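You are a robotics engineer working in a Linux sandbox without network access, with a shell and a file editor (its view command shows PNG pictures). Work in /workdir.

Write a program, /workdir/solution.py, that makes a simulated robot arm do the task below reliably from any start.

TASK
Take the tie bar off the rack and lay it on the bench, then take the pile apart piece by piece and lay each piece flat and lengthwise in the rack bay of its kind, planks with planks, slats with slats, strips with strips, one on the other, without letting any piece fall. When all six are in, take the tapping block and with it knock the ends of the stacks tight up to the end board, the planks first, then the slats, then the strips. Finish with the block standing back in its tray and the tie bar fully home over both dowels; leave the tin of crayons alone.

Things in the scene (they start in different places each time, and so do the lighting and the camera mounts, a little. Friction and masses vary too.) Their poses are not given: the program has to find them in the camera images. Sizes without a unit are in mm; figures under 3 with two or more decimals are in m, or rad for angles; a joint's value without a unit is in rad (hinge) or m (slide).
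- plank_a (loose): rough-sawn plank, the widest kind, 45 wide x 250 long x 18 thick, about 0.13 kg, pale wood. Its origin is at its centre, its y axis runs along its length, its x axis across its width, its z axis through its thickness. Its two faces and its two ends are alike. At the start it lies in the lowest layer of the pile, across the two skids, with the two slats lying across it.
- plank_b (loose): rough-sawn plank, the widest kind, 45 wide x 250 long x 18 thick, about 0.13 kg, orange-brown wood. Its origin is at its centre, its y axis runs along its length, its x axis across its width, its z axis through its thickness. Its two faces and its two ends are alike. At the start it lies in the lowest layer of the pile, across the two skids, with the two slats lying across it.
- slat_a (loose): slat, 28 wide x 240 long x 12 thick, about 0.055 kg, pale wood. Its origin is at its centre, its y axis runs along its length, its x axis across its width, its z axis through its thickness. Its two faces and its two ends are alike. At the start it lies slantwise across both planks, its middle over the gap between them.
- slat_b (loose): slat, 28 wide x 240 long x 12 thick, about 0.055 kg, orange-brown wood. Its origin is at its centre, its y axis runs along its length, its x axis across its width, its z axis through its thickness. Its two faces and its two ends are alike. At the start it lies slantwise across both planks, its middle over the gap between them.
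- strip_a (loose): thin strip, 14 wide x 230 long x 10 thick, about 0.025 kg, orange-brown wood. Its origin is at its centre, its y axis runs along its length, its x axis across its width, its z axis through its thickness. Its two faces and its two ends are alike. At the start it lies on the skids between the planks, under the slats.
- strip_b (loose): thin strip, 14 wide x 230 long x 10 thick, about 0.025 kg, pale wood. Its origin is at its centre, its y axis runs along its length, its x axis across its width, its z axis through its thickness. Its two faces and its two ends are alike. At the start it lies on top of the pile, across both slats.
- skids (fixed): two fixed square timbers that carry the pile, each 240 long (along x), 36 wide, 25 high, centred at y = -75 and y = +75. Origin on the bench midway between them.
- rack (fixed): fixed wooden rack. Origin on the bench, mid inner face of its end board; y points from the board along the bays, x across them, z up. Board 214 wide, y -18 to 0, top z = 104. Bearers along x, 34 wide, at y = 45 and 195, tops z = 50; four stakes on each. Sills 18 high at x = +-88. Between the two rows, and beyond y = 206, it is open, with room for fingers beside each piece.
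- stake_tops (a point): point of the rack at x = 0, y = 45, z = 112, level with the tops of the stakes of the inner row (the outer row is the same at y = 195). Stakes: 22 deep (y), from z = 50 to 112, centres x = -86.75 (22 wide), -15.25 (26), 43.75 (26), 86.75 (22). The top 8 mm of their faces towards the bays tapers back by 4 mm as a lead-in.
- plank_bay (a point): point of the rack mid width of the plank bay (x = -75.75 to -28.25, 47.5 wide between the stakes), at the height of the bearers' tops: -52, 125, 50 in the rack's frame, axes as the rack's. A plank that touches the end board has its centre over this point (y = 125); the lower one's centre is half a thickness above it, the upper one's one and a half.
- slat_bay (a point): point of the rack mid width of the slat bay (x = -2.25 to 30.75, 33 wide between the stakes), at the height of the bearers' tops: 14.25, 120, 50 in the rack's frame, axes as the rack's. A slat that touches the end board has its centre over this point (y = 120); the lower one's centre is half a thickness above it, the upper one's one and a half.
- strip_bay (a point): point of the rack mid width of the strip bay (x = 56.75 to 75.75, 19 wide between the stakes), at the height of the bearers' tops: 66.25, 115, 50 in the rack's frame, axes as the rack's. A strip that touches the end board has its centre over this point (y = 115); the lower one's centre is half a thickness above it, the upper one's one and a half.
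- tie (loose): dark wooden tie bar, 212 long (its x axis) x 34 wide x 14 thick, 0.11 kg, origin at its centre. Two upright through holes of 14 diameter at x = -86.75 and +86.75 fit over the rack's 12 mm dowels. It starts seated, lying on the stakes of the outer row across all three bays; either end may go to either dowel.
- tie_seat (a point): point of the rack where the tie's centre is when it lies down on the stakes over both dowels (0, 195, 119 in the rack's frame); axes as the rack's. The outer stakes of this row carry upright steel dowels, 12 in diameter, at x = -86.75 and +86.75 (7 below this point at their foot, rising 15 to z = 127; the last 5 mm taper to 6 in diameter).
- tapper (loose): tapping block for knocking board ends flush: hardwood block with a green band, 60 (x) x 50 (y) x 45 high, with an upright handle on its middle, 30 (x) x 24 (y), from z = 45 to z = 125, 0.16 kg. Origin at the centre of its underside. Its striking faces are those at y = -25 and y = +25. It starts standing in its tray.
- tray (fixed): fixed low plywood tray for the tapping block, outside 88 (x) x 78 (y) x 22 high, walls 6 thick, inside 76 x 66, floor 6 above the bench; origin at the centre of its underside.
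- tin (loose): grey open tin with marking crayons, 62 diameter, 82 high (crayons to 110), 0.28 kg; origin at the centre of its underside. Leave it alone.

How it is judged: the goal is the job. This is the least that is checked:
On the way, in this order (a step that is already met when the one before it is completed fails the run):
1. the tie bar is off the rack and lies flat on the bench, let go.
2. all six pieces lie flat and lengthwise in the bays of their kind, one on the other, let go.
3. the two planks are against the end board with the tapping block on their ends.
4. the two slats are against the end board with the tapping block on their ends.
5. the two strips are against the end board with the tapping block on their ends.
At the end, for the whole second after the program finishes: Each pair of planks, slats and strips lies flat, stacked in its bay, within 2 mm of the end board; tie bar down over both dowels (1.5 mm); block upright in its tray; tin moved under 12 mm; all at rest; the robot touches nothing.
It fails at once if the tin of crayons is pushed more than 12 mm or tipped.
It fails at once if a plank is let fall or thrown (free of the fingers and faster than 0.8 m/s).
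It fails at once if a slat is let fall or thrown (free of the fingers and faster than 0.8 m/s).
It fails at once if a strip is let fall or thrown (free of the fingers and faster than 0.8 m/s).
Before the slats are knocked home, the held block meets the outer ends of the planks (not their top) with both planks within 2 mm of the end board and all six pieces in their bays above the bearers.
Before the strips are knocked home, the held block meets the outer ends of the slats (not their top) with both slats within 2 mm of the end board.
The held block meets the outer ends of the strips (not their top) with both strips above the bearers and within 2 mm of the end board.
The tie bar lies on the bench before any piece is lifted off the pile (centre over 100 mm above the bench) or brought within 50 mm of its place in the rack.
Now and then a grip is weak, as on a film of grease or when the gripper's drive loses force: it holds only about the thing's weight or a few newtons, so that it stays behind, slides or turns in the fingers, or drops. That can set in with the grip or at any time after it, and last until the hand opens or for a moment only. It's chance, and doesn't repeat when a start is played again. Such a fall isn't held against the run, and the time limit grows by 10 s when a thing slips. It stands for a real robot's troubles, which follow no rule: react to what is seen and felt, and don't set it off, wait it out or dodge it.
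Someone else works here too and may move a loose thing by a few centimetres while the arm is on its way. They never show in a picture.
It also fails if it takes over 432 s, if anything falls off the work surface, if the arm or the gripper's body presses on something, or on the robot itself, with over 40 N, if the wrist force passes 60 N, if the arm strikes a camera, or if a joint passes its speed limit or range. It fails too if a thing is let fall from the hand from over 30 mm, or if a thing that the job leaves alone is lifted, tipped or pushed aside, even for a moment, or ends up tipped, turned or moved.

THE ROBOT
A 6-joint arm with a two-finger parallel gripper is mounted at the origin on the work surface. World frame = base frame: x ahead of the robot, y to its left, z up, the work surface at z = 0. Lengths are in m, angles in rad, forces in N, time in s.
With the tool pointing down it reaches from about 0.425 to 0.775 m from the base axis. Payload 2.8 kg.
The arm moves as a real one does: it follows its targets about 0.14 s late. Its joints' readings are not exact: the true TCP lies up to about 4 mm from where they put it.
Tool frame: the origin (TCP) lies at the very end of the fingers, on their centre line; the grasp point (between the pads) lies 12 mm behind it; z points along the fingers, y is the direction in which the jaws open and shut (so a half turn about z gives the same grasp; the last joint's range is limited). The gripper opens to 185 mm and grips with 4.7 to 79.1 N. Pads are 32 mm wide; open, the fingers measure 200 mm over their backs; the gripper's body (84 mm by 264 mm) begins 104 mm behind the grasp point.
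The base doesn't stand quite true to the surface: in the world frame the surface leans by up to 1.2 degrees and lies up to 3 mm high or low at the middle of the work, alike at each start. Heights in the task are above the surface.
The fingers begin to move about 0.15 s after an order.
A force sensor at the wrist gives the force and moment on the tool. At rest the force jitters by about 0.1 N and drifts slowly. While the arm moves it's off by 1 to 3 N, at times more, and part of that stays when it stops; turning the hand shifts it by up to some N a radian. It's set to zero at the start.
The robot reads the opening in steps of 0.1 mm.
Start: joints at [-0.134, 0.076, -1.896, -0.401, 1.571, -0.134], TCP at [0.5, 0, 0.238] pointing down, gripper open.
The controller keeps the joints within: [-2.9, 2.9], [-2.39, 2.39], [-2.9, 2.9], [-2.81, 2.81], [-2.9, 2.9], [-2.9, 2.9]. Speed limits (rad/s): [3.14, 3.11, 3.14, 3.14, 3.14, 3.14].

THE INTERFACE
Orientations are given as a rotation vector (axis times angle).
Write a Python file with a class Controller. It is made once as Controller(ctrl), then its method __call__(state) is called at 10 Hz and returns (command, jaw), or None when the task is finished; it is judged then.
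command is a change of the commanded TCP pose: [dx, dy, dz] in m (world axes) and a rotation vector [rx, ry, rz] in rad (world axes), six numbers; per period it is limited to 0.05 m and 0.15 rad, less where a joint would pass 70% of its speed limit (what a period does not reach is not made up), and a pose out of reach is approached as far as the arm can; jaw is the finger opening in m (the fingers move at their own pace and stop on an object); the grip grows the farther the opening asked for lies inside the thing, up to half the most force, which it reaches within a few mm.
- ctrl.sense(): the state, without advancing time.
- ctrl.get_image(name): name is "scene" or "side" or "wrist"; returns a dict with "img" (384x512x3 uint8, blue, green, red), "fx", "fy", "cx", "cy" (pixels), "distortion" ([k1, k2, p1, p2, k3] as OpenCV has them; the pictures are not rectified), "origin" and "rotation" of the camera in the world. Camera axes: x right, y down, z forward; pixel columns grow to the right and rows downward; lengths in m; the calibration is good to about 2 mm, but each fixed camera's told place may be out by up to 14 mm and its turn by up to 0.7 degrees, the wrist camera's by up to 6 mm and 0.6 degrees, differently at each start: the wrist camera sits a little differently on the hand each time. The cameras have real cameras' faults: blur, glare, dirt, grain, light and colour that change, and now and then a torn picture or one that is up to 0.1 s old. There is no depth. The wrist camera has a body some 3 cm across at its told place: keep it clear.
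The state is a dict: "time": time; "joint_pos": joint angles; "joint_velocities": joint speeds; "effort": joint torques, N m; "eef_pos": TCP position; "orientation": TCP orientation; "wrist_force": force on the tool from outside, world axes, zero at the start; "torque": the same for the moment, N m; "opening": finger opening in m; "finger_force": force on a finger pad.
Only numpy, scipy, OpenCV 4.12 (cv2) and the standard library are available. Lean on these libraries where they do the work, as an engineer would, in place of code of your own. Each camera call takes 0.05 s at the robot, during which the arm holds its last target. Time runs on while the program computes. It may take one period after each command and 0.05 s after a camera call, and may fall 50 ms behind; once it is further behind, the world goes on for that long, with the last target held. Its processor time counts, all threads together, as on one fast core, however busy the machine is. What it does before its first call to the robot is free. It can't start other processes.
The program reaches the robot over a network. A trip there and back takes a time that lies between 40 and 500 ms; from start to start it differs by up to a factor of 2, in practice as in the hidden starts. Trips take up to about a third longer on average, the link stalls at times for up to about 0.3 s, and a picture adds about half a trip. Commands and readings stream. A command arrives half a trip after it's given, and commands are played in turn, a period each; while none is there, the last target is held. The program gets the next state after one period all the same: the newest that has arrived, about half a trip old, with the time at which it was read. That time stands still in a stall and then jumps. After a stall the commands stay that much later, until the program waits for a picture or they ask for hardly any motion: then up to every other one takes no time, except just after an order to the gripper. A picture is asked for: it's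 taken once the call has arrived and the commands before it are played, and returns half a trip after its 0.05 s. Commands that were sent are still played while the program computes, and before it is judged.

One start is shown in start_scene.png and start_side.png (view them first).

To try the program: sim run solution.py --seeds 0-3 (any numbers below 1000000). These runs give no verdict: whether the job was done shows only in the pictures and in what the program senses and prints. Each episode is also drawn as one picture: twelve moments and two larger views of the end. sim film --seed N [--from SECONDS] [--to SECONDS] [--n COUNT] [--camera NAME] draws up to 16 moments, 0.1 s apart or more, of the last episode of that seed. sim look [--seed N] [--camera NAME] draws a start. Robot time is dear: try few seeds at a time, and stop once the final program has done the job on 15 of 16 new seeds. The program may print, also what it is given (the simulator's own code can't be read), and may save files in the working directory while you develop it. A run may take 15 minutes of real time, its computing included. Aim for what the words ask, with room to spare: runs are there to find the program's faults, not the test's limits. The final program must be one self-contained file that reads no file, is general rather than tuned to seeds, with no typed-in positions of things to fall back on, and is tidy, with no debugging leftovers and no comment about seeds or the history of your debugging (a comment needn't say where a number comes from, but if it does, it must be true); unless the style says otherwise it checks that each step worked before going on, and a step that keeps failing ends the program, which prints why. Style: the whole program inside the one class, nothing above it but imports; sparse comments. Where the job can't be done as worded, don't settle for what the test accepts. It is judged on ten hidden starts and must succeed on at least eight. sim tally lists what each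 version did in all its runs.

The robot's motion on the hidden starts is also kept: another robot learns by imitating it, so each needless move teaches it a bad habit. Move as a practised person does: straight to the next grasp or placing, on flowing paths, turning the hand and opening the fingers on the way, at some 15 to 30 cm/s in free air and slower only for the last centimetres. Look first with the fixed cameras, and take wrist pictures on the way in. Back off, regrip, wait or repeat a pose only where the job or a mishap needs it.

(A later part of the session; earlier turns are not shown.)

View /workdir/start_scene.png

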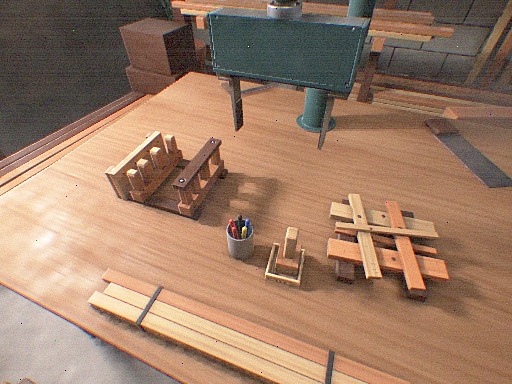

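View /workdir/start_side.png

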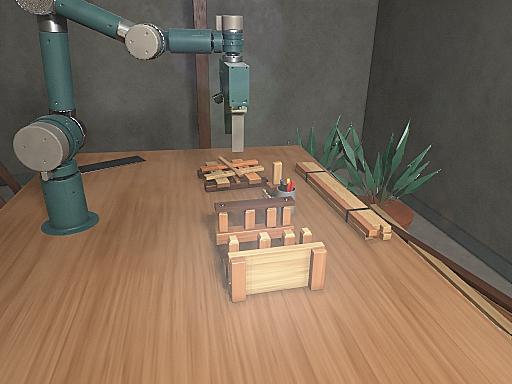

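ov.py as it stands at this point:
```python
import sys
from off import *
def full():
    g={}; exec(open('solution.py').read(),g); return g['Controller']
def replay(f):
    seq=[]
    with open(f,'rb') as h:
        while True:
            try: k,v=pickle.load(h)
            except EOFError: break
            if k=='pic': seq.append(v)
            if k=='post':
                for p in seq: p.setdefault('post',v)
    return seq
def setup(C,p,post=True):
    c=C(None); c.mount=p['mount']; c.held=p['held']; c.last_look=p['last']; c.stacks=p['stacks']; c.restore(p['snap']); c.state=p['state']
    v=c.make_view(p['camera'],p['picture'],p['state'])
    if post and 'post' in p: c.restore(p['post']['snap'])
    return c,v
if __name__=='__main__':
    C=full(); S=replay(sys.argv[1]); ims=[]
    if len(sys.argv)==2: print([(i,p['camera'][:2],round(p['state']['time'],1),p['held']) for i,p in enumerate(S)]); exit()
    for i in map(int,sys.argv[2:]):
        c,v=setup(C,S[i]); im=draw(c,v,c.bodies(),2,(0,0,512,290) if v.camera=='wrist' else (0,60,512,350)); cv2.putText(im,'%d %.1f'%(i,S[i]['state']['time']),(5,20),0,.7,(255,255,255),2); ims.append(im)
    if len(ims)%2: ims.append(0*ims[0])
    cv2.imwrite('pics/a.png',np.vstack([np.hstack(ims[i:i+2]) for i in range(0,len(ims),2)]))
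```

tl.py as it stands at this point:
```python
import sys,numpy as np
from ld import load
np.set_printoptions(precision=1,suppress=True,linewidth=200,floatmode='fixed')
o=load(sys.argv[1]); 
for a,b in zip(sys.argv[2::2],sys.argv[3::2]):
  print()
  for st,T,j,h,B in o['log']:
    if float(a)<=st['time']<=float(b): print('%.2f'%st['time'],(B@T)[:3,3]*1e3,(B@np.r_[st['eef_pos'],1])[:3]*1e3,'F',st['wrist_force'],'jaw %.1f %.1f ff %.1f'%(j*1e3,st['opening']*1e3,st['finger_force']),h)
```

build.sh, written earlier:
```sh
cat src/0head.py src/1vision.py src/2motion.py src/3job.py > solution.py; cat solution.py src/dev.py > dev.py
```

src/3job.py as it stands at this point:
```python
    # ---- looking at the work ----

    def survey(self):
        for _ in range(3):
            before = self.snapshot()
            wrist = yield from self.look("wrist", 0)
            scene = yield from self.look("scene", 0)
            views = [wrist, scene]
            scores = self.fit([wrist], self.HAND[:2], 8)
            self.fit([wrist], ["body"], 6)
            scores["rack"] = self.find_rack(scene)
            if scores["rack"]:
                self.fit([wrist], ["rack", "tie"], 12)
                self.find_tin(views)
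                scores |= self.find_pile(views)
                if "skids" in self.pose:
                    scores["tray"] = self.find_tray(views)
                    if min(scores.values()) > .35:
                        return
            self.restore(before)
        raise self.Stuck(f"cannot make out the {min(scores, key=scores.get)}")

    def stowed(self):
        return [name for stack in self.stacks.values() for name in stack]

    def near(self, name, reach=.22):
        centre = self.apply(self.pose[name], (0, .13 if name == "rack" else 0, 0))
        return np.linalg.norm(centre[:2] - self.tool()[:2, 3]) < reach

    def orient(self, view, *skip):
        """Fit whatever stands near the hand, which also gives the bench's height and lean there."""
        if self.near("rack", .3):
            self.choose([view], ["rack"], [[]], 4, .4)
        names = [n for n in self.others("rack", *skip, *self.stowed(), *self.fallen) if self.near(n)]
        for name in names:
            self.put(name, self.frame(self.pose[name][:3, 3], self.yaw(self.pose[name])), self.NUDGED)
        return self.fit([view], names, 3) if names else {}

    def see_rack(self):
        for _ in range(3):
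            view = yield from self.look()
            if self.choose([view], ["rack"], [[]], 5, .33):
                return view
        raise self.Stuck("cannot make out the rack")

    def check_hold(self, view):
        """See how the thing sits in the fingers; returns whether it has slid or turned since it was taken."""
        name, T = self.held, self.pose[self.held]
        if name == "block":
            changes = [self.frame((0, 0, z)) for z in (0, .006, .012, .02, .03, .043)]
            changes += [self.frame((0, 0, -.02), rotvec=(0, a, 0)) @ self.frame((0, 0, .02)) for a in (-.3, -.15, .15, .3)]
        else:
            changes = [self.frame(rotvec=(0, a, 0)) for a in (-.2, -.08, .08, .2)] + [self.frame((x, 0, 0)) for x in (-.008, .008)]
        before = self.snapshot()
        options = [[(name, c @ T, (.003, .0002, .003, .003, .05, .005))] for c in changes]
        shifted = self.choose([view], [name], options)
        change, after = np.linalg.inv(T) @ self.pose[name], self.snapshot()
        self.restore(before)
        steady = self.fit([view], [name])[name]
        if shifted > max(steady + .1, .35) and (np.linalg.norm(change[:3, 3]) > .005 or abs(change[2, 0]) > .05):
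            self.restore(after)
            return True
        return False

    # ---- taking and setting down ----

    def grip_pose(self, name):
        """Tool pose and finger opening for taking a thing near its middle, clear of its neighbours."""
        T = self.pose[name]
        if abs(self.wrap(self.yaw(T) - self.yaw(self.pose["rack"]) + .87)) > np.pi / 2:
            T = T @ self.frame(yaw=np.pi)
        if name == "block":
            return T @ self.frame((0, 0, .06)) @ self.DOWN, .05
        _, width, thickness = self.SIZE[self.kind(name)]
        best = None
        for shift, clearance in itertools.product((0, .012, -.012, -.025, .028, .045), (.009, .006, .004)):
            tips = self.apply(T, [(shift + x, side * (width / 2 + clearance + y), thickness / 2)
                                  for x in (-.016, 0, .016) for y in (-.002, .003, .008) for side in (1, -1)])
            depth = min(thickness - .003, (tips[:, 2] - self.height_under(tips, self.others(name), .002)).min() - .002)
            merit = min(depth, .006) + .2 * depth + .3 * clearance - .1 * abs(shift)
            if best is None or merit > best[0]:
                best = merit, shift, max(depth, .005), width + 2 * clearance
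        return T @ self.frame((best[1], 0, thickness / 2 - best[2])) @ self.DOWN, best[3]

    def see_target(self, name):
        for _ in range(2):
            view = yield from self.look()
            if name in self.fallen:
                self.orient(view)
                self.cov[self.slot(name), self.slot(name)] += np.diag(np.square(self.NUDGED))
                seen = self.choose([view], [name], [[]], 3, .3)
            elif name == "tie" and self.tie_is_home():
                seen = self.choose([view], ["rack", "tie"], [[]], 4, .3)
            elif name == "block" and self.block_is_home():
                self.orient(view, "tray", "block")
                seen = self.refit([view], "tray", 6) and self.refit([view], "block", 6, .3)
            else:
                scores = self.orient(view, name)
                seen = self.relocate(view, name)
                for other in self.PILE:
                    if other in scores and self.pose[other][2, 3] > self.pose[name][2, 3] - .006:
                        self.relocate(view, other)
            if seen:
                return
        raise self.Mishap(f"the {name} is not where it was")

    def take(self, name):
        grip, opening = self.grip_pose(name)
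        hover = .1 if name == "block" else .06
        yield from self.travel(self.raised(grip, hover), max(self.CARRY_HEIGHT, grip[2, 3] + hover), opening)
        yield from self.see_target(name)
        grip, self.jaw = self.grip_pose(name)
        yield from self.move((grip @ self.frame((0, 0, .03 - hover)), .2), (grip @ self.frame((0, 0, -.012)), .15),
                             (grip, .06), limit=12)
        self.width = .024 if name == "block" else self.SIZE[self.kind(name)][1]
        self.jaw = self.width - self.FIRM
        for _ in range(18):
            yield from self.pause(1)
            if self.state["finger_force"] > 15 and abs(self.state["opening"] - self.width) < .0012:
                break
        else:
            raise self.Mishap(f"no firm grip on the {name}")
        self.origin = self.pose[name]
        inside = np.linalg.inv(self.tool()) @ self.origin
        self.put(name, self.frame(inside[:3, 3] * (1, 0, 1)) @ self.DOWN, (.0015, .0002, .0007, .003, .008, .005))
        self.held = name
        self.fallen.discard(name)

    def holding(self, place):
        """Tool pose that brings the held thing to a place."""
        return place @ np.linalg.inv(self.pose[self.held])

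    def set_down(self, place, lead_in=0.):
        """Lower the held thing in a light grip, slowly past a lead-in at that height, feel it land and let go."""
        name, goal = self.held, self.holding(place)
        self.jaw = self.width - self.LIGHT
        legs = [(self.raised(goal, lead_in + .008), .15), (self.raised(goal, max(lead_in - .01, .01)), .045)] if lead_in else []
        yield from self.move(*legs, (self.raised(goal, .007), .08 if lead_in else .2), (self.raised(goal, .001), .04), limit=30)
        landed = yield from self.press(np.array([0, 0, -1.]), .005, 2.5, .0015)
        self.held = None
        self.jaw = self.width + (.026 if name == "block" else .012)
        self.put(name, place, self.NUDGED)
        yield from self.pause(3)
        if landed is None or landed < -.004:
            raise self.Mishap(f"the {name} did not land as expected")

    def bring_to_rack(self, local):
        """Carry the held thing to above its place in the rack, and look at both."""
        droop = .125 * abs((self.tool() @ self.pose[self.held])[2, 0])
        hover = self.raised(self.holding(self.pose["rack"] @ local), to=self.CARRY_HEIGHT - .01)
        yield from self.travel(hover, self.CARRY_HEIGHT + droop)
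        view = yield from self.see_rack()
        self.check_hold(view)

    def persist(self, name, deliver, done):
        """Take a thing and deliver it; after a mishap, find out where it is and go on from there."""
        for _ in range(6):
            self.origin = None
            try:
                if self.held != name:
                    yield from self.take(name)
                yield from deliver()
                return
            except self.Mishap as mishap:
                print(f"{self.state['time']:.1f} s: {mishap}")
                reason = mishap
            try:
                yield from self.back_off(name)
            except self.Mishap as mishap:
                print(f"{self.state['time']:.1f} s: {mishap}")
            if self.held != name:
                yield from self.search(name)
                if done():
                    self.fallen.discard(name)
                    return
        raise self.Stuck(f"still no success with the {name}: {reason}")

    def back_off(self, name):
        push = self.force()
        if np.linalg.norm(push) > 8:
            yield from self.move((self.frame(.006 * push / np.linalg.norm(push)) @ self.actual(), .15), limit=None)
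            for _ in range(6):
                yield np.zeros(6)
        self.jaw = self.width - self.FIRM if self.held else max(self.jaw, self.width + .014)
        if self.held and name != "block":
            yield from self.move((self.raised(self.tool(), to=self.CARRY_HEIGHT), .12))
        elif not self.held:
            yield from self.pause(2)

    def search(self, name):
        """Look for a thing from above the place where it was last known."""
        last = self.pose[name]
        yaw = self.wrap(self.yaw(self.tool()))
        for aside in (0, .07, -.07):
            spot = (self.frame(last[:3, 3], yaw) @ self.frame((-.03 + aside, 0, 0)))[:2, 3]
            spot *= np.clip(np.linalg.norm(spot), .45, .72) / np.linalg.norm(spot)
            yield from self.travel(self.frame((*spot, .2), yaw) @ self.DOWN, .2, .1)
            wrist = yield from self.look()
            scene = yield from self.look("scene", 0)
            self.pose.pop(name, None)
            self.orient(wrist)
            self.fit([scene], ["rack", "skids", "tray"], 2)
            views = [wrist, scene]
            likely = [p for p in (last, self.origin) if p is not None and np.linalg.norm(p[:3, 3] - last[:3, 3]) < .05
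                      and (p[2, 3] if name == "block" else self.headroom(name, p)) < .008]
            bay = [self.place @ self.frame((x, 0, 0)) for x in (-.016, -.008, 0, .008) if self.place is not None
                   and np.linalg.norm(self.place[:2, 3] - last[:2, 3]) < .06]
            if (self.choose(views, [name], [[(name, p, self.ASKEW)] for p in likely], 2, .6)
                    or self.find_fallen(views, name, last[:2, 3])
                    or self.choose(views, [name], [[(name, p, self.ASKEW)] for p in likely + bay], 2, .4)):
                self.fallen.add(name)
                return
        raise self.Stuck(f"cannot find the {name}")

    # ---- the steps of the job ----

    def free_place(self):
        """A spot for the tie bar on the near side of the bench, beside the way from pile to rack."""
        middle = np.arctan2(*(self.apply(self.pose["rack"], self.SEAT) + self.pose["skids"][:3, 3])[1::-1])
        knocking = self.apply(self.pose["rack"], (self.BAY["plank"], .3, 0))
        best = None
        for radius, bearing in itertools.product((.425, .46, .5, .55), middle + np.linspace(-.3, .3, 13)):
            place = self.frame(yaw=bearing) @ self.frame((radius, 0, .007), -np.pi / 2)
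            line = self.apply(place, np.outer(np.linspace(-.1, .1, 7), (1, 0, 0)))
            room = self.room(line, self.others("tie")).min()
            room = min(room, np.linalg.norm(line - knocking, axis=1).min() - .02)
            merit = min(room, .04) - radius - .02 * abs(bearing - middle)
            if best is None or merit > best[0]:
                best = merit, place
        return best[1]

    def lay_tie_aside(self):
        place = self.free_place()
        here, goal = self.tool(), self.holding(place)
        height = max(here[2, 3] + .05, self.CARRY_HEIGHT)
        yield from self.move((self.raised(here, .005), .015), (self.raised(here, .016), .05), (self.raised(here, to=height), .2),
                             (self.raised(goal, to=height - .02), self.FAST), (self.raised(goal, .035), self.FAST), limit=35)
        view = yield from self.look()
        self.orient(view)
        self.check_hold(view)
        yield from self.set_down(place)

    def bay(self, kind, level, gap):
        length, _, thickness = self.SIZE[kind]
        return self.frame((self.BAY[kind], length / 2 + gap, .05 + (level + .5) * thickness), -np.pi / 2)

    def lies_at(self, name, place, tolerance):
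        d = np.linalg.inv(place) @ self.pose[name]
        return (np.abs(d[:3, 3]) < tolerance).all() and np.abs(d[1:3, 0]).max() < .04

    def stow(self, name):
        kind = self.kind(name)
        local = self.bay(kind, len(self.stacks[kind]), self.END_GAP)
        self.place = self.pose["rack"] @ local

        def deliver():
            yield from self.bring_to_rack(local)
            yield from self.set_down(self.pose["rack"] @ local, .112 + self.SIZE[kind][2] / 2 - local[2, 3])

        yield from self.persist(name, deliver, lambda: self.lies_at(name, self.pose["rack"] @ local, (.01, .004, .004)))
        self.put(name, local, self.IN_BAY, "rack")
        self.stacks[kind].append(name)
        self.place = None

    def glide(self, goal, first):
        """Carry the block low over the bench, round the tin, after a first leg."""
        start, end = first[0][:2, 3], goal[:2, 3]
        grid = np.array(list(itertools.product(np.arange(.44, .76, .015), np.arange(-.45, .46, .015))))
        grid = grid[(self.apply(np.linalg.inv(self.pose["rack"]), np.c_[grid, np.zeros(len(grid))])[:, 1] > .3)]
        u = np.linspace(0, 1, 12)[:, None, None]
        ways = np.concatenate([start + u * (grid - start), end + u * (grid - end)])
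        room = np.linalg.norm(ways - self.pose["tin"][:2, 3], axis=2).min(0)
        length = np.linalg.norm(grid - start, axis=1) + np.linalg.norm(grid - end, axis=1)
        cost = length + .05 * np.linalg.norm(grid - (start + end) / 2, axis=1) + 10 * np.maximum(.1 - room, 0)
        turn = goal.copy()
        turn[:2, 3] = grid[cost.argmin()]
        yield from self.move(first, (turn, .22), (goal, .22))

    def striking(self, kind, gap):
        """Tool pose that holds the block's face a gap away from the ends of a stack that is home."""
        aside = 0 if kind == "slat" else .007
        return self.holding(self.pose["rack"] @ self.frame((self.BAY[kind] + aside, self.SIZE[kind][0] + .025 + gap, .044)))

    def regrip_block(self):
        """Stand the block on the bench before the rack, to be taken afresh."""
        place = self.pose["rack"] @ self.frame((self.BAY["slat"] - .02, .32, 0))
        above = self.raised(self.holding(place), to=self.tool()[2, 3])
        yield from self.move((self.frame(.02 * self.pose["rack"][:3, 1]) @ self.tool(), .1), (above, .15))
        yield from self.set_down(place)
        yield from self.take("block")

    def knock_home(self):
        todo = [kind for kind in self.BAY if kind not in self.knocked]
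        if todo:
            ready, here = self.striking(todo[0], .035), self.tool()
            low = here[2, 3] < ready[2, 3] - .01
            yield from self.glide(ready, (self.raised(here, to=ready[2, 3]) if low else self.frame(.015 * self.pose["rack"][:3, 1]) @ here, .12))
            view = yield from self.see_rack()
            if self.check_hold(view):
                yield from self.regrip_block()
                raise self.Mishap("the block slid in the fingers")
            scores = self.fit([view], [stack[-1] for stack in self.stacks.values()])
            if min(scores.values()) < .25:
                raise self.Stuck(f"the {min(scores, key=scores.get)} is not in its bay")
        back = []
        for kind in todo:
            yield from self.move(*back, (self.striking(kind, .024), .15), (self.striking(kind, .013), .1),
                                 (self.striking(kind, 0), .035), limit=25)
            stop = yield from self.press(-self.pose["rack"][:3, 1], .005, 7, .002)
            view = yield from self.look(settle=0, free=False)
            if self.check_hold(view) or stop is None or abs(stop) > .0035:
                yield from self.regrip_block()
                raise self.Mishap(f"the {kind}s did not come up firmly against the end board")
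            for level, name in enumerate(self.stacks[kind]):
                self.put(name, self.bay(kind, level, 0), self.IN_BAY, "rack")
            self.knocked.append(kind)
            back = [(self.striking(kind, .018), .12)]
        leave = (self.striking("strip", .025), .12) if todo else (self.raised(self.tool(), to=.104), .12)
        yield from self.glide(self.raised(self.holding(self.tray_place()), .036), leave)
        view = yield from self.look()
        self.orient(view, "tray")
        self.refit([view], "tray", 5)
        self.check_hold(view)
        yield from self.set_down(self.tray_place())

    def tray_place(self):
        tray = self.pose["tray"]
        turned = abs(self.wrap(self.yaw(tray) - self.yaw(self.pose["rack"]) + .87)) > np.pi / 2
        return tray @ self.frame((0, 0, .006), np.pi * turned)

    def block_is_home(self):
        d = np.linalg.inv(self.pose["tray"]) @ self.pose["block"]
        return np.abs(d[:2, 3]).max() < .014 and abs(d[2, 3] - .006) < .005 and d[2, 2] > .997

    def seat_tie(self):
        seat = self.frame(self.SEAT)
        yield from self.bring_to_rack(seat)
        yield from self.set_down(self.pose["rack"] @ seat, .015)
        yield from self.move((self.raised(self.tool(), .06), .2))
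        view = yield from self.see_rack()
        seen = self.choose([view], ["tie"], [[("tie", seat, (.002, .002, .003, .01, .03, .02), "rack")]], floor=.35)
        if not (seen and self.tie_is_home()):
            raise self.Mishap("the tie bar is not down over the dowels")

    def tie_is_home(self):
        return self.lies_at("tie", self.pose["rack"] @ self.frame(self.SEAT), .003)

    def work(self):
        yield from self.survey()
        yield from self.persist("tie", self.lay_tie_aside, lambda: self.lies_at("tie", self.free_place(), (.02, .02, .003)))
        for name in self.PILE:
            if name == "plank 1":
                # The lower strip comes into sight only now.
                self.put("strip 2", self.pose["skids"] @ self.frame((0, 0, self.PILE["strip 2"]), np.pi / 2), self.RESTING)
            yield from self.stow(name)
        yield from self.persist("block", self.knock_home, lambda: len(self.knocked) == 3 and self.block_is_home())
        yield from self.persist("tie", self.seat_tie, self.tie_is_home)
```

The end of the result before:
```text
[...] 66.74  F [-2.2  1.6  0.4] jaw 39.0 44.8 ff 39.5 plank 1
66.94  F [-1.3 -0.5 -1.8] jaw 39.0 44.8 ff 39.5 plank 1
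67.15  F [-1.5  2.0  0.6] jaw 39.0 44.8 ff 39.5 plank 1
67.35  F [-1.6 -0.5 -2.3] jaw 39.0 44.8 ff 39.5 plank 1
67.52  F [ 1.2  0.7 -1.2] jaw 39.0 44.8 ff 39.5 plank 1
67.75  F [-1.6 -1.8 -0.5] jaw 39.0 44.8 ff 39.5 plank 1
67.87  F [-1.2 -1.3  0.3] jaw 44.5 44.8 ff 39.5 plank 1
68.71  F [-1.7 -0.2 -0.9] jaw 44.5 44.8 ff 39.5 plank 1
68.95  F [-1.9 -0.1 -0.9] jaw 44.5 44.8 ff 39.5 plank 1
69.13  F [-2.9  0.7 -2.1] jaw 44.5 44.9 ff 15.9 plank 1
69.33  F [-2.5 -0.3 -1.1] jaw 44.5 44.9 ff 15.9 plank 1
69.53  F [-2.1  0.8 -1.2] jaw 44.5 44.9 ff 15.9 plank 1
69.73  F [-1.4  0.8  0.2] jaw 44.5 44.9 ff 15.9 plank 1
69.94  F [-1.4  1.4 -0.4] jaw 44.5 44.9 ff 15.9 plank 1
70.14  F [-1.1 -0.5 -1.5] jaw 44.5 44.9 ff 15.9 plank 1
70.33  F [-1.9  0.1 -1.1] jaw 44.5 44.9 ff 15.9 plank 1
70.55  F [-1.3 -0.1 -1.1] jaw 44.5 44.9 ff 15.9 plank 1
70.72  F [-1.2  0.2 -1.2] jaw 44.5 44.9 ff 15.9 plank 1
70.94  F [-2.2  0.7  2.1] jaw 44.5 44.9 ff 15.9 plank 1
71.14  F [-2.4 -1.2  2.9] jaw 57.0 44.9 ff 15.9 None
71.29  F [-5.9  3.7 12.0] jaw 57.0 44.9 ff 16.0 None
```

```bash
cd /workdir; python3 - <<'E'
s=open('src/3job.py').read()
s=s.replace('''                self.orient(view, "tray", "block")
''','''                self.orient(view, "tray", "block", "tin")
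                self.refit([view], "tin", 14, .4)
''')
open('src/3job.py','w').write(s)
E
sh build.sh; sim run dev.py --seeds 0-3
```

```text
seed 0: ran (128.57 s, 5.14 s of it while the program computed)
  peaks (forces smoothed over 0.04 s; joint_speed as a share of its limit): {'wrist_N': 19.59, 'joint_speed': 0.52}
  printed:
    log d/run_9943_1380.pkl
      55.2 see strip 2 0.69 moved [-18.6  33.4   0. ] -2.6
      68.0 see strip 2 0.57 moved [ 22.2 -32.3   0. ] 2.1
     126.9 end  | tiee 1.8 F16/10 ff10 | str1 -1.1 F13/4 ff9 | sla1 -0.7 F6/2 ff10 | sla2 -0.9 F6/3 ff10 | pla1 -0.4 F6/5 ff9 | pla2 0.7 F18/10 ff11 | str2 -1.0 F14/3 ff9 | blok -1.1 F6/9 ff40 | blok -0.8 F9/8 ff40 | blok -0.5 F9/7 ff40 | blok 0.7 F7/3 ff11 | tiee 0.1 F7/15 ff10
seed 1: ran (117.25 s, 5.43 s of it while the program computed)
  peaks (forces smoothed over 0.04 s; joint_speed as a share of its limit): {'wrist_N': 19.17, 'joint_speed': 0.54}
  printed:
    log d/run_9818_1609.pkl
      51.7 see strip 2 0.66 moved [0.  2.4 0. ] 3.3
     108.1 see tie 0.49 moved [-0.4 -1.7  0. ] -0.0
     115.8 end  | tiee 1.1 F5/10 ff10 | str1 0.2 F20/7 ff9 | sla1 0.6 F8/5 ff10 | sla2 0.2 F9/7 ff10 | pla1 -0.7 F8/4 ff11 | pla2 -0.8 F7/5 ff11 | str2 0.8 F7/3 ff9 | blok -0.7 F6/10 ff31 | blok -0.6 F11/9 ff31 | blok -0.6 F9/9 ff31 | blok 2.5 F9/2 ff11 | tiee -2.1 F5/8 ff11
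seed 2: ran (220.33 s, 6.5 s of it while the program computed)
  peaks (forces smoothed over 0.04 s; joint_speed as a share of its limit): {'wrist_N': 15.65, 'joint_speed': 0.52}
  printed:
    log d/run_9641_1704.pkl
    44.5 s: the slat 2 slipped out of the fingers
      62.2 see strip 2 0.73 moved [-9.4  0.1  0. ] -0.1
     110.8 hold block True [-1.2 -0.2 -7.2] [ 0.3 -1.1  0. ]
    116.1 s: the block did not land as expected
    138.6 s: the block did not land as expected
    158.0 s: the block did not land as expected
    177.4 s: the block did not land as expected
    196.8 s: the block did not land as expected
    215.8 s: the block did not land as expected
    Stopped at 218.7 s: still no success with the block: the block did not land as expected
     218.7 end  | tiee -0.8 F16/6 ff10 | str1 0.6 F7/5 ff9 | sla1 1.3 F6/8 ff10 | sla2 -0.2 F10/9 ff10 | pla1 -0.7 F10/3 ff11 | pla2 -0.7 F7/3 ff11 | str2 -0.0 F5/7 ff9 | blok -0.1 F7/8 ff39 | blok 0.2 F8/7 ff39 | blok None F7/0 ff14 | blok -0.2 F5/9 ff39 | blok None F9/7 ff39 | blok None F7/1 ff13 | blok None F6/6 ff40 | blok None F6/1 ff12 | blok None F6/7 ff39 | blok None F7/1 ff13 | blok None F5/6 ff40 | blok None F7/0 ff12 | blok None F6/6 ff40 | blok None F6/1 ff12
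seed 3: ran (138.73 s, 4.98 s of it while the program computed)
  peaks (forces smoothed over 0.04 s; joint_speed as a share of its limit): {'wrist_N': 23.23, 'joint_speed': 0.53}
  printed:
    log d/run_9837_1720.pkl
      52.2 see strip 2 0.67 moved [ 0.4 -7.8 -0. ] 4.0
      93.1 hold block False [-2.5 -0.1 -0.2] [-0.   0.8 -0.1]
      95.8 hold block True [ -2.1  -0.2 -11.4] [ 0.2 -1.3 -0.1]
    100.8 s: the block did not land as expected
     137.2 end  | tiee -0.2 F15/10 ff11 | str1 0.4 F15/7 ff9 | sla1 0.0 F8/7 ff10 | sla2 -0.3 F8/8 ff10 | pla1 -2.3 F10/25 ff11 | pla2 -2.0 F24/25 ff11 | str2 0.3 F23/7 ff9 | blok -1.0 F8/9 ff39 | blok None F9/0 ff16 | blok -0.8 F5/8 ff39 | blok -0.6 F9/8 ff39 | blok -0.5 F8/9 ff39 | blok 4.0 F9/3 ff12 | tiee 0.7 F6/12 ff10
seed 0 drawn, picture: /workdir/pics/film_25_0.png
seed 1 drawn, picture: /workdir/pics/film_25_1.png
seed 2 drawn, picture: /workdir/pics/film_25_2.png
seed 3 drawn, picture: /workdir/pics/film_25_3.png
4 run
```

```bash
cd /workdir; python3 ov.py d/run_9641_1704.pkl; python3 ov.py d/run_9837_1720.pkl; python3 ov.py d/run_9943_1380.pkl 10 12; cp pics/a.png pics/b.png;  python3 tl.py d/run_9641_1704.pkl 42.8 45 128 131.5 | awk 'NR%2==0'
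```

View /workdir/pics/b.png

```text
[(0, 'wr', 0.4, None), (1, 'sc', 1.0, None), (2, 'wr', 4.7, None), (3, 'wr', 10.2, 'tie'), (4, 'wr', 15.2, None), (5, 'wr', 20.8, 'strip 1'), (6, 'wr', 28.1, None), (7, 'wr', 33.7, 'slat 1'), (8, 'wr', 41.8, None), (9, 'wr', 46.8, None), (10, 'sc', 47.4, None), (11, 'wr', 49.4, None), (12, 'wr', 55.1, 'slat 2'), (13, 'wr', 62.2, None), (14, 'wr', 68.0, 'plank 1'), (15, 'wr', 74.8, None), (16, 'wr', 80.5, 'plank 2'), (17, 'wr', 86.8, None), (18, 'wr', 92.5, 'strip 2'), (19, 'wr', 98.9, None), (20, 'wr', 103.8, 'block'), (21, 'wr', 106.9, 'block'), (22, 'wr', 110.8, 'block'), (23, 'wr', 118.4, None), (24, 'sc', 118.9, None), (25, 'wr', 120.8, None), (26, 'wr', 124.6, 'block'), (27, 'wr', 127.6, 'block'), (28, 'wr', 133.1, 'block'), (29, 'wr', 140.9, None), (30, 'sc', 141.5, None), (31, 'wr', 143.3, None), (32, 'wr', 147.4, 'block'), (33, 'wr', 152.4, 'block'), (34, 'wr', 160.4, None), (35, 'sc', 160.9, None), (36, 'wr', 162.8, None), (37, 'wr', 166.9, 'block'), (38, 'wr', 171.9, 'block'), (39, 'wr', 179.7, None), (40, 'sc', 180.3, None), (41, 'wr', 182.2, None), (42, 'wr', 186.3, 'block'), (43, 'wr', 191.3, 'block'), (44, 'wr', 198.9, None), (45, 'sc', 199.5, None), (46, 'wr', 201.4, None), (47, 'wr', 205.5, 'block'), (48, 'wr', 210.4, 'block'), (49, 'wr', 218.1, None), (50, 'sc', 218.7, None)]
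[(0, 'wr', 0.4, None), (1, 'sc', 0.8, None), (2, 'wr', 4.4, None), (3, 'wr', 9.7, 'tie'), (4, 'wr', 14.6, None), (5, 'wr', 20.1, 'strip 1'), (6, 'wr', 27.2, None), (7, 'wr', 32.6, 'slat 1'), (8, 'wr', 39.8, None), (9, 'wr', 45.3, 'slat 2'), (10, 'wr', 52.2, None), (11, 'wr', 57.9, 'plank 1'), (12, 'wr', 64.5, None), (13, 'wr', 70.1, 'plank 2'), (14, 'wr', 76.3, None), (15, 'wr', 81.7, 'strip 2'), (16, 'wr', 88.1, None), (17, 'wr', 93.1, 'block'), (18, 'wr', 95.8, 'block'), (19, 'wr', 103.0, None), (20, 'sc', 103.5, None), (21, 'wr', 105.3, None), (22, 'wr', 109.1, 'block'), (23, 'wr', 111.6, 'block'), (24, 'wr', 114.8, 'block'), (25, 'wr', 118.2, 'block'), (26, 'wr', 121.2, 'block'), (27, 'wr', 128.3, None), (28, 'wr', 133.1, 'tie'), (29, 'wr', 137.2, None)]
42.85 [524.7 311.2  46.1] [523.4 312.2  65.9] F [-0.0  0.0 -0.3] jaw 22.0 46.0 ff 0.0 None
43.10 [524.7 311.2  46.1] [523.7 312.6  50.3] F [-0.6 -0.3  0.7] jaw 22.0 46.0 ff 0.0 None
43.32 [524.7 311.2  46.1] [524.2 312.1  46.4] F [-0.1 -0.1  0.0] jaw 22.0 43.8 ff 0.0 None
43.55 [524.7 311.2  49.6] [524.8 311.5  46.5] F [-0.0  0.1  0.2] jaw 22.0 27.7 ff 39.5 slat 2
43.76 [524.7 311.2  77.1] [524.9 311.3  46.5] F [-0.0  0.1  0.2] jaw 22.0 27.7 ff 39.5 slat 2
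43.80 [524.9 305.4 126.6] [524.9 311.3  46.5] F [-0.6  0.1  2.5] jaw 22.0 27.7 ff 39.6 slat 2
44.15 [525.9 270.5 153.1] [525.0 311.3  46.5] F [1.2 0.5 3.3] jaw 22.0 27.7 ff 39.6 slat 2
44.32 [527.6 215.3 155.0] [521.2 309.6  48.8] F [-0.6  0.0 -2.4] jaw 22.0 27.8 ff 29.6 slat 2
44.53 [528.4 187.5 155.0] [521.8 309.3  84.0] F [-1.7  0.5 -0.3] jaw 42.0 22.5 ff 0.0 None
44.74 [528.4 187.5 158.3] [524.3 297.2 132.6] F [0.0 3.1 1.9] jaw 100.0 22.0 ff 0.0 None
44.95 [527.5 190.8 184.1] [528.9 254.5 155.6] F [-2.0 -0.9  1.0] jaw 100.0 22.0 ff 0.0 None
128.07 [ 576.9 -140.0  105.6] [ 553.5 -154.6  104.8] F [ 0.3  8.5 -0.3] jaw 18.0 23.8 ff 39.5 block
128.12 [ 603.9 -144.0  105.6] [ 553.5 -154.6  104.8] F [ 0.2  8.3 -0.2] jaw 18.0 23.8 ff 39.5 block
128.48 [ 612.8 -153.8  105.6] [ 555.0 -148.2  104.9] F [ 0.5  0.9 -0.9] jaw 18.0 23.8 ff 39.5 block
128.66 [ 612.2 -161.1  105.6] [ 559.2 -142.2  105.5] F [-0.3 -0.5 -1.1] jaw 18.0 23.8 ff 39.5 block
128.88 [ 611.8 -167.4  105.6] [ 586.5 -142.0  106.3] F [0.2 1.1 0.4] jaw 18.0 23.8 ff 39.5 block
129.08 [ 611.6 -169.3  105.6] [ 608.7 -146.5  106.1] F [ 1.2 -1.0 -1.8] jaw 18.0 23.8 ff 39.5 block
129.27 [ 611.6 -169.3  105.6] [ 612.8 -153.5  105.8] F [ 0.1 -0.8 -1.9] jaw 18.0 23.8 ff 39.5 block
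129.43 [ 611.6 -169.3  105.6] [ 612.2 -160.8  105.9] F [-1.2  0.4 -1.3] jaw 18.0 23.8 ff 39.5 block
129.69 [ 611.6 -169.9  105.6] [ 611.6 -168.6  105.7] F [ 0.0 -0.3 -1.4] jaw 18.0 23.8 ff 39.5 block
129.88 [ 611.5 -171.0  105.6] [ 611.6 -169.0  105.6] F [ 0.3  2.9 -1.0] jaw 18.0 23.8 ff 39.5 block
130.08 [ 611.5 -171.0  105.6] [ 611.6 -169.0  105.6] F [ 0.1  2.7 -1.0] jaw 18.0 23.8 ff 39.5 block
130.25 [ 611.5 -171.0  105.6] [ 611.7 -169.0  105.6] F [ 0.1  3.9 -0.8] jaw 18.0 23.8 ff 39.5 block
130.47 [ 611.5 -171.2  105.6] [ 611.9 -169.2  105.6] F [ 0.3  6.6 -0.5] jaw 18.0 23.8 ff 39.5 block
130.68 [ 611.5 -171.2  105.6] [ 611.9 -169.2  105.5] F [ 0.3  6.7 -0.4] jaw 18.0 23.8 ff 39.5 block
130.88 [ 611.5 -171.2  105.6] [ 611.9 -169.2  105.5] F [ 0.2  6.8 -0.4] jaw 18.0 23.8 ff 39.5 block
131.07 [ 611.5 -171.2  105.6] [ 611.9 -169.2  105.5] F [ 0.2  6.9 -0.3] jaw 18.0 23.8 ff 39.5 block
131.26 [ 611.5 -171.2  105.6] [ 611.9 -169.2  105.5] F [ 0.2  6.8 -0.5] jaw 18.0 23.8 ff 39.5 block
131.47 [ 611.5 -171.2  105.6] [ 611.9 -169.2  105.5] F [ 0.2  6.8 -0.5] jaw 18.0 23.8 ff 39.5 block
```

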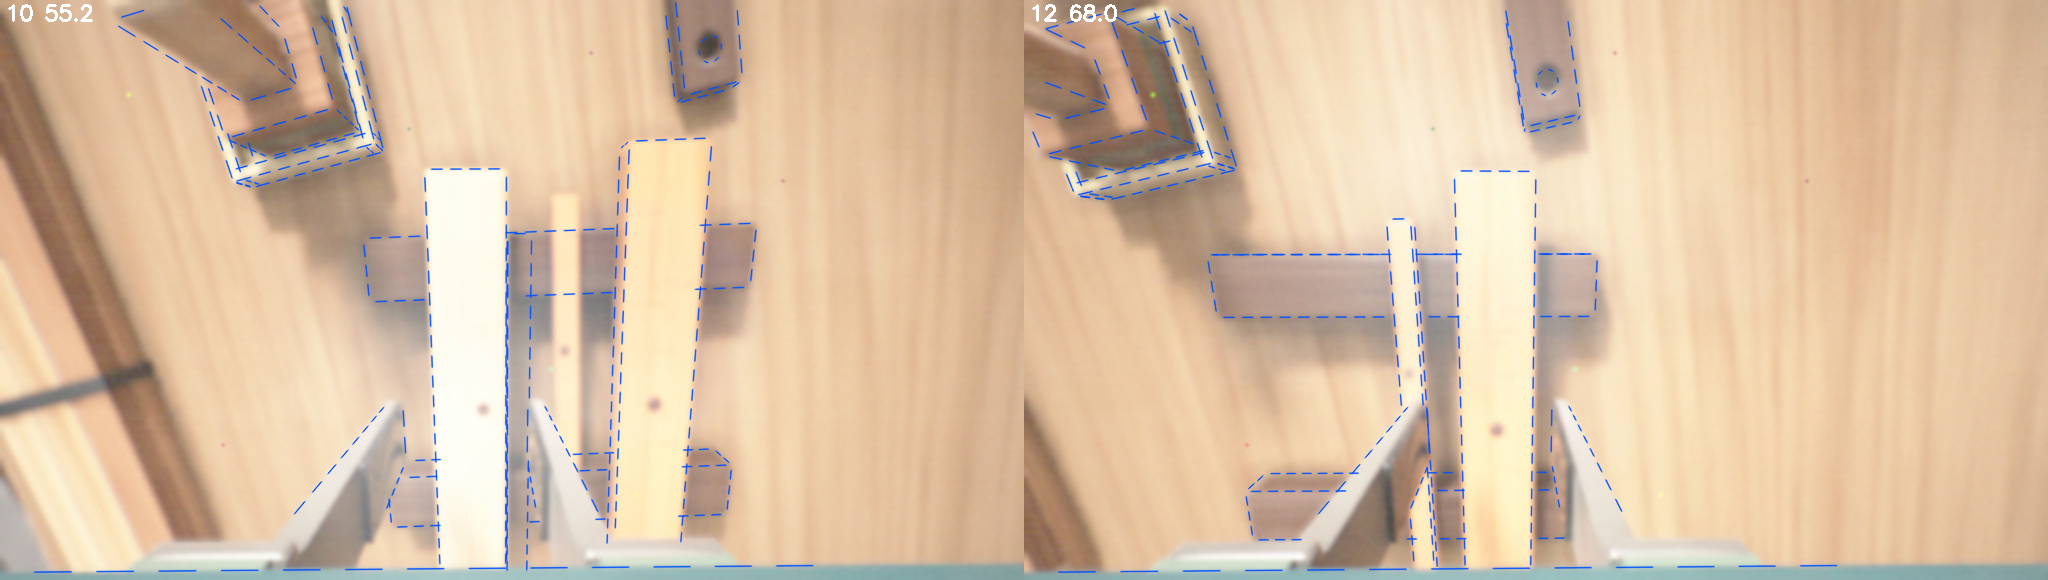

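```bash
cd /workdir; cat > t6.py <<'E'
from ov import *
C=full(); ims=[]
for f,idx in (('d/run_9641_1704.pkl',(19,20,21,22,25,26,27,28)),('d/run_9837_1720.pkl',(16,17,18,21,22,23,25,26))):
    S=replay(f)
    for i in idx:
        c,v=setup(C,S[i],False); a=c.pose['block']; b=c.pose['base']@v.tool
        c.fit([v],c.HAND); im=draw(c,v,['block','left','right'],4,(190,140,290,280))
        c,v=setup(C,S[i],True); print(i,show(a@c.DOWN if c.held else a),show(c.pose['block']@c.DOWN if c.held else c.pose['block']),show(c.pose['base']@v.tool-b)[:3],show(c.pose['wrist']))
        if c.held: ims.append(im)
cv2.imwrite('pics/a.png',np.vstack([np.hstack(ims[:5]),np.hstack(ims[6:11])]))
E
python3 t6.py
```

View /workdir/pics/a.png

```text
19 [672.96  85.4    5.58   0.02  -0.02   8.88] [674.71  84.37   5.54   0.02  -0.01   8.25] [-0.11  0.    1.69] [-0.47 -4.86 -1.61 -0.12 -0.3  -0.19]
20 [ 0.  0. 60.  0.  0.  0.] [-0.83  0.09 60.44  0.01 -0.61  0.02] [ 0.21  0.04 -2.19] [-0.48 -4.89 -1.63 -0.13 -0.3  -0.19]
21 [-0.83  0.09 60.44  0.01 -0.61  0.02] [-0.98  0.1  60.71 -0.01 -0.7   0.02] [-0.01  0.   -0.01] [-0.48 -4.9  -1.64 -0.13 -0.3  -0.19]
22 [-0.98  0.1  60.71 -0.01 -0.7   0.02] [-2.28  0.33 67.88  0.31  0.42 -0.  ] [-0. -0.  0.] [-0.48 -4.9  -1.64 -0.14 -0.3  -0.19]
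25 [533.85 -98.29  -3.69   0.53   0.8   -3.09] [535.09 -98.41  -3.63   0.64   0.49  -4.19] [ 0.13 -0.28 -0.09] [-0.45 -4.95 -1.67 -0.15 -0.31 -0.18]
26 [ 0.  0. 60.  0.  0.  0.] [-0.23  0.35 60.92  0.47  0.12  0.06] [0.14 0.47 0.23] [-0.46 -4.98 -1.69 -0.16 -0.31 -0.18]
27 [-0.23  0.35 60.92  0.47  0.12  0.06] [-0.28  0.37 61.49  0.51  0.19  0.03] [-0.01 -0.   -0.01] [-0.46 -5.   -1.71 -0.17 -0.31 -0.18]
28 [-0.28  0.37 61.49  0.51  0.19  0.03] [-0.3   0.4  61.48  0.53  0.22  0.02] [-0.  0. -0.] [-0.46 -5.   -1.71 -0.17 -0.31 -0.18]
16 [677.97  82.04   5.79   0.    -0.01   9.68] [679.61  81.35   5.8    0.01  -0.01   7.96] [-0.05  1.02 -1.19] [-0.99 -1.09  2.91 -0.12  0.19  0.18]
17 [-0.  0. 60.  0.  0.  0.] [-2.45  0.1  60.22 -0.01 -0.78  0.07] [ 0.52  0.62 -0.57] [-1.   -1.05  2.93 -0.1   0.19  0.18]
18 [-2.45  0.1  60.22 -0.01 -0.78  0.07] [-4.71  0.31 71.6   0.17  0.51  0.17] [0.   0.   0.01] [-0.98 -1.05  2.93 -0.1   0.19  0.18]
21 [495.02 -99.61  -3.24   0.8    0.78   5.03] [496.02 -99.34  -3.17   0.9    0.57   3.93] [ 0.17 -0.12 -0.17] [-0.93 -1.07  2.9  -0.11  0.18  0.19]
22 [-0.  0. 60.  0.  0.  0.] [-0.04  0.31 60.52  0.21  0.22  0.12] [-0.26 -0.26 -0.06] [-0.92 -1.09  2.88 -0.11  0.17  0.19]
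23 [-0.04  0.31 60.52  0.21  0.22  0.12] [-0.06  0.33 60.78  0.19  0.25  0.19] [-0.01  0.   -0.01] [-0.91 -1.1   2.87 -0.12  0.17  0.19]
25 [-0.05  0.36 61.07  0.18  0.32  0.21] [-0.04  0.4  61.17  0.18  0.36  0.22] [-0.  0.  0.] [-0.9  -1.12  2.86 -0.13  0.17  0.19]
26 [-0.04  0.4  61.17  0.18  0.36  0.22] [-0.07  0.39 61.36  0.24  0.41  0.19] [0.4  0.2  1.22] [-0.9  -1.14  2.84 -0.13  0.17  0.19]
```

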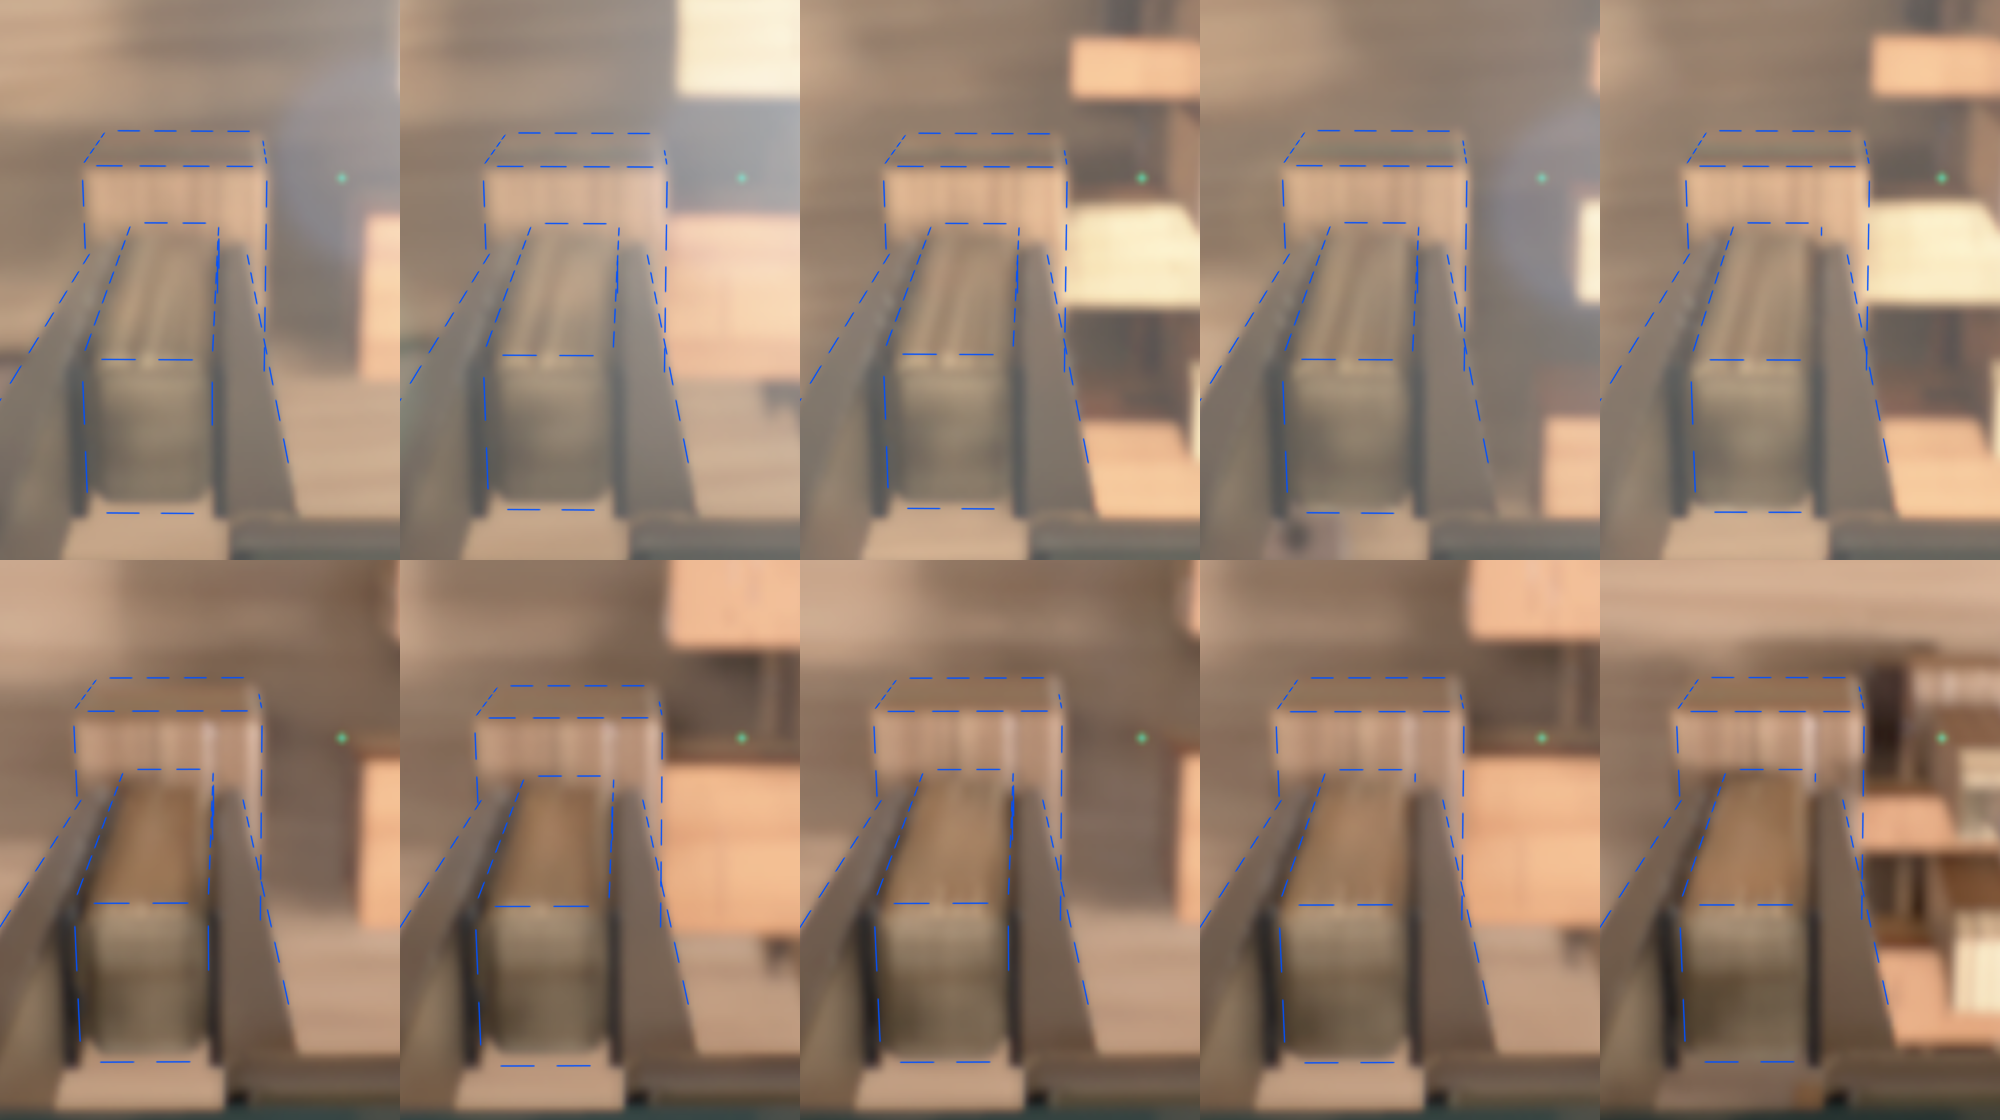

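```bash
cd /workdir; cat > t7.py <<'E'
from ov import *
C=full()
for f in sys.argv[1:]:
    S=replay(f); rows=[]
    for i,p in enumerate(S[2:18]):
        if p['camera']!='wrist' or 'post' not in p: continue
        c,v=setup(C,p,True); B=c.pose['base']; T=B@v.tool
        rows.append([T[1,3]*1e3,*((T-v.tool)[:3,3]*1e3),*show(B)[3:5],c.pose['wrist'][2,3]*1e3])
    r=np.array(rows); print(f)
    for m in (r[:,0]>100,r[:,0]<-250): print(' z',r[m,3].round(1),'rx',r[m,4],'ry',r[m,5],'mz',r[m,6].round(1)[[0,-1]])
E
python3 t7.py d/run_9943_1380.pkl d/run_9818_1609.pkl d/run_9641_1704.pkl d/run_9837_1720.pkl
```

```text
d/run_9943_1380.pkl
 z [ 0.1 -0.4  0.7  0.8  1.2  0.3] rx [0.91 0.66 0.86 0.94 1.14 1.14] ry [-0.3  -0.31 -0.29 -0.25 -0.37 -0.54] mz [1.1 1.1]
 z [-8.6 -9.1 -9.  -9.3 -9.5 -8.5] rx [0.87 0.74 0.9  1.22 1.31 0.87] ry [-0.29 -0.31 -0.37 -0.38 -0.51 -0.43] mz [1.2 1.1]
d/run_9818_1609.pkl
 z [-3.4 -0.1  1.2 -0.2 -1.8 -0.5  0.3] rx [0.9  0.98 0.99 1.04 0.84 0.82 0.89] ry [-0.08 -0.03 -0.06 -0.1   0.06  0.19  0.09] mz [0.5 0.6]
 z [-8.8 -9.  -8.9 -9.8 -9.3 -9.4] rx [0.97 1.12 1.08 0.86 0.93 0.89] ry [-0.08 -0.05 -0.07  0.1   0.15  0.13] mz [0.5 0.6]
d/run_9641_1704.pkl
 z [ 0.1  0.   0.7  0.7  0.8 -1.4 -1.7 -0. ] rx [1.07 1.02 1.03 1.03 1.03 0.83 0.89 1.02] ry [-0.14 -0.18 -0.35 -0.28 -0.32 -0.26 -0.23 -0.2 ] mz [-1.8 -1.6]
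 z [ -9.8  -9.7  -9.5 -10.3 -10.3] rx [1.02 1.02 1.05 1.01 1.02] ry [-0.19 -0.25 -0.31 -0.27 -0.19] mz [-1.8 -1.6]
d/run_9837_1720.pkl
 z [ 1.1 -0.2  0.9 -3.3 -1.8  0.5] rx [1.22 0.95 1.08 0.94 0.96 0.96] ry [-0.26 -0.38 -0.3  -0.18 -0.11 -0.18] mz [3.1 2.9]
 z [-8.4 -9.  -8.9 -9.7 -9.7 -8.9] rx [1.15 1.08 1.07 0.97 1.   0.93] ry [-0.27 -0.37 -0.33 -0.2  -0.19 -0.22] mz [3.1 2.9]
```

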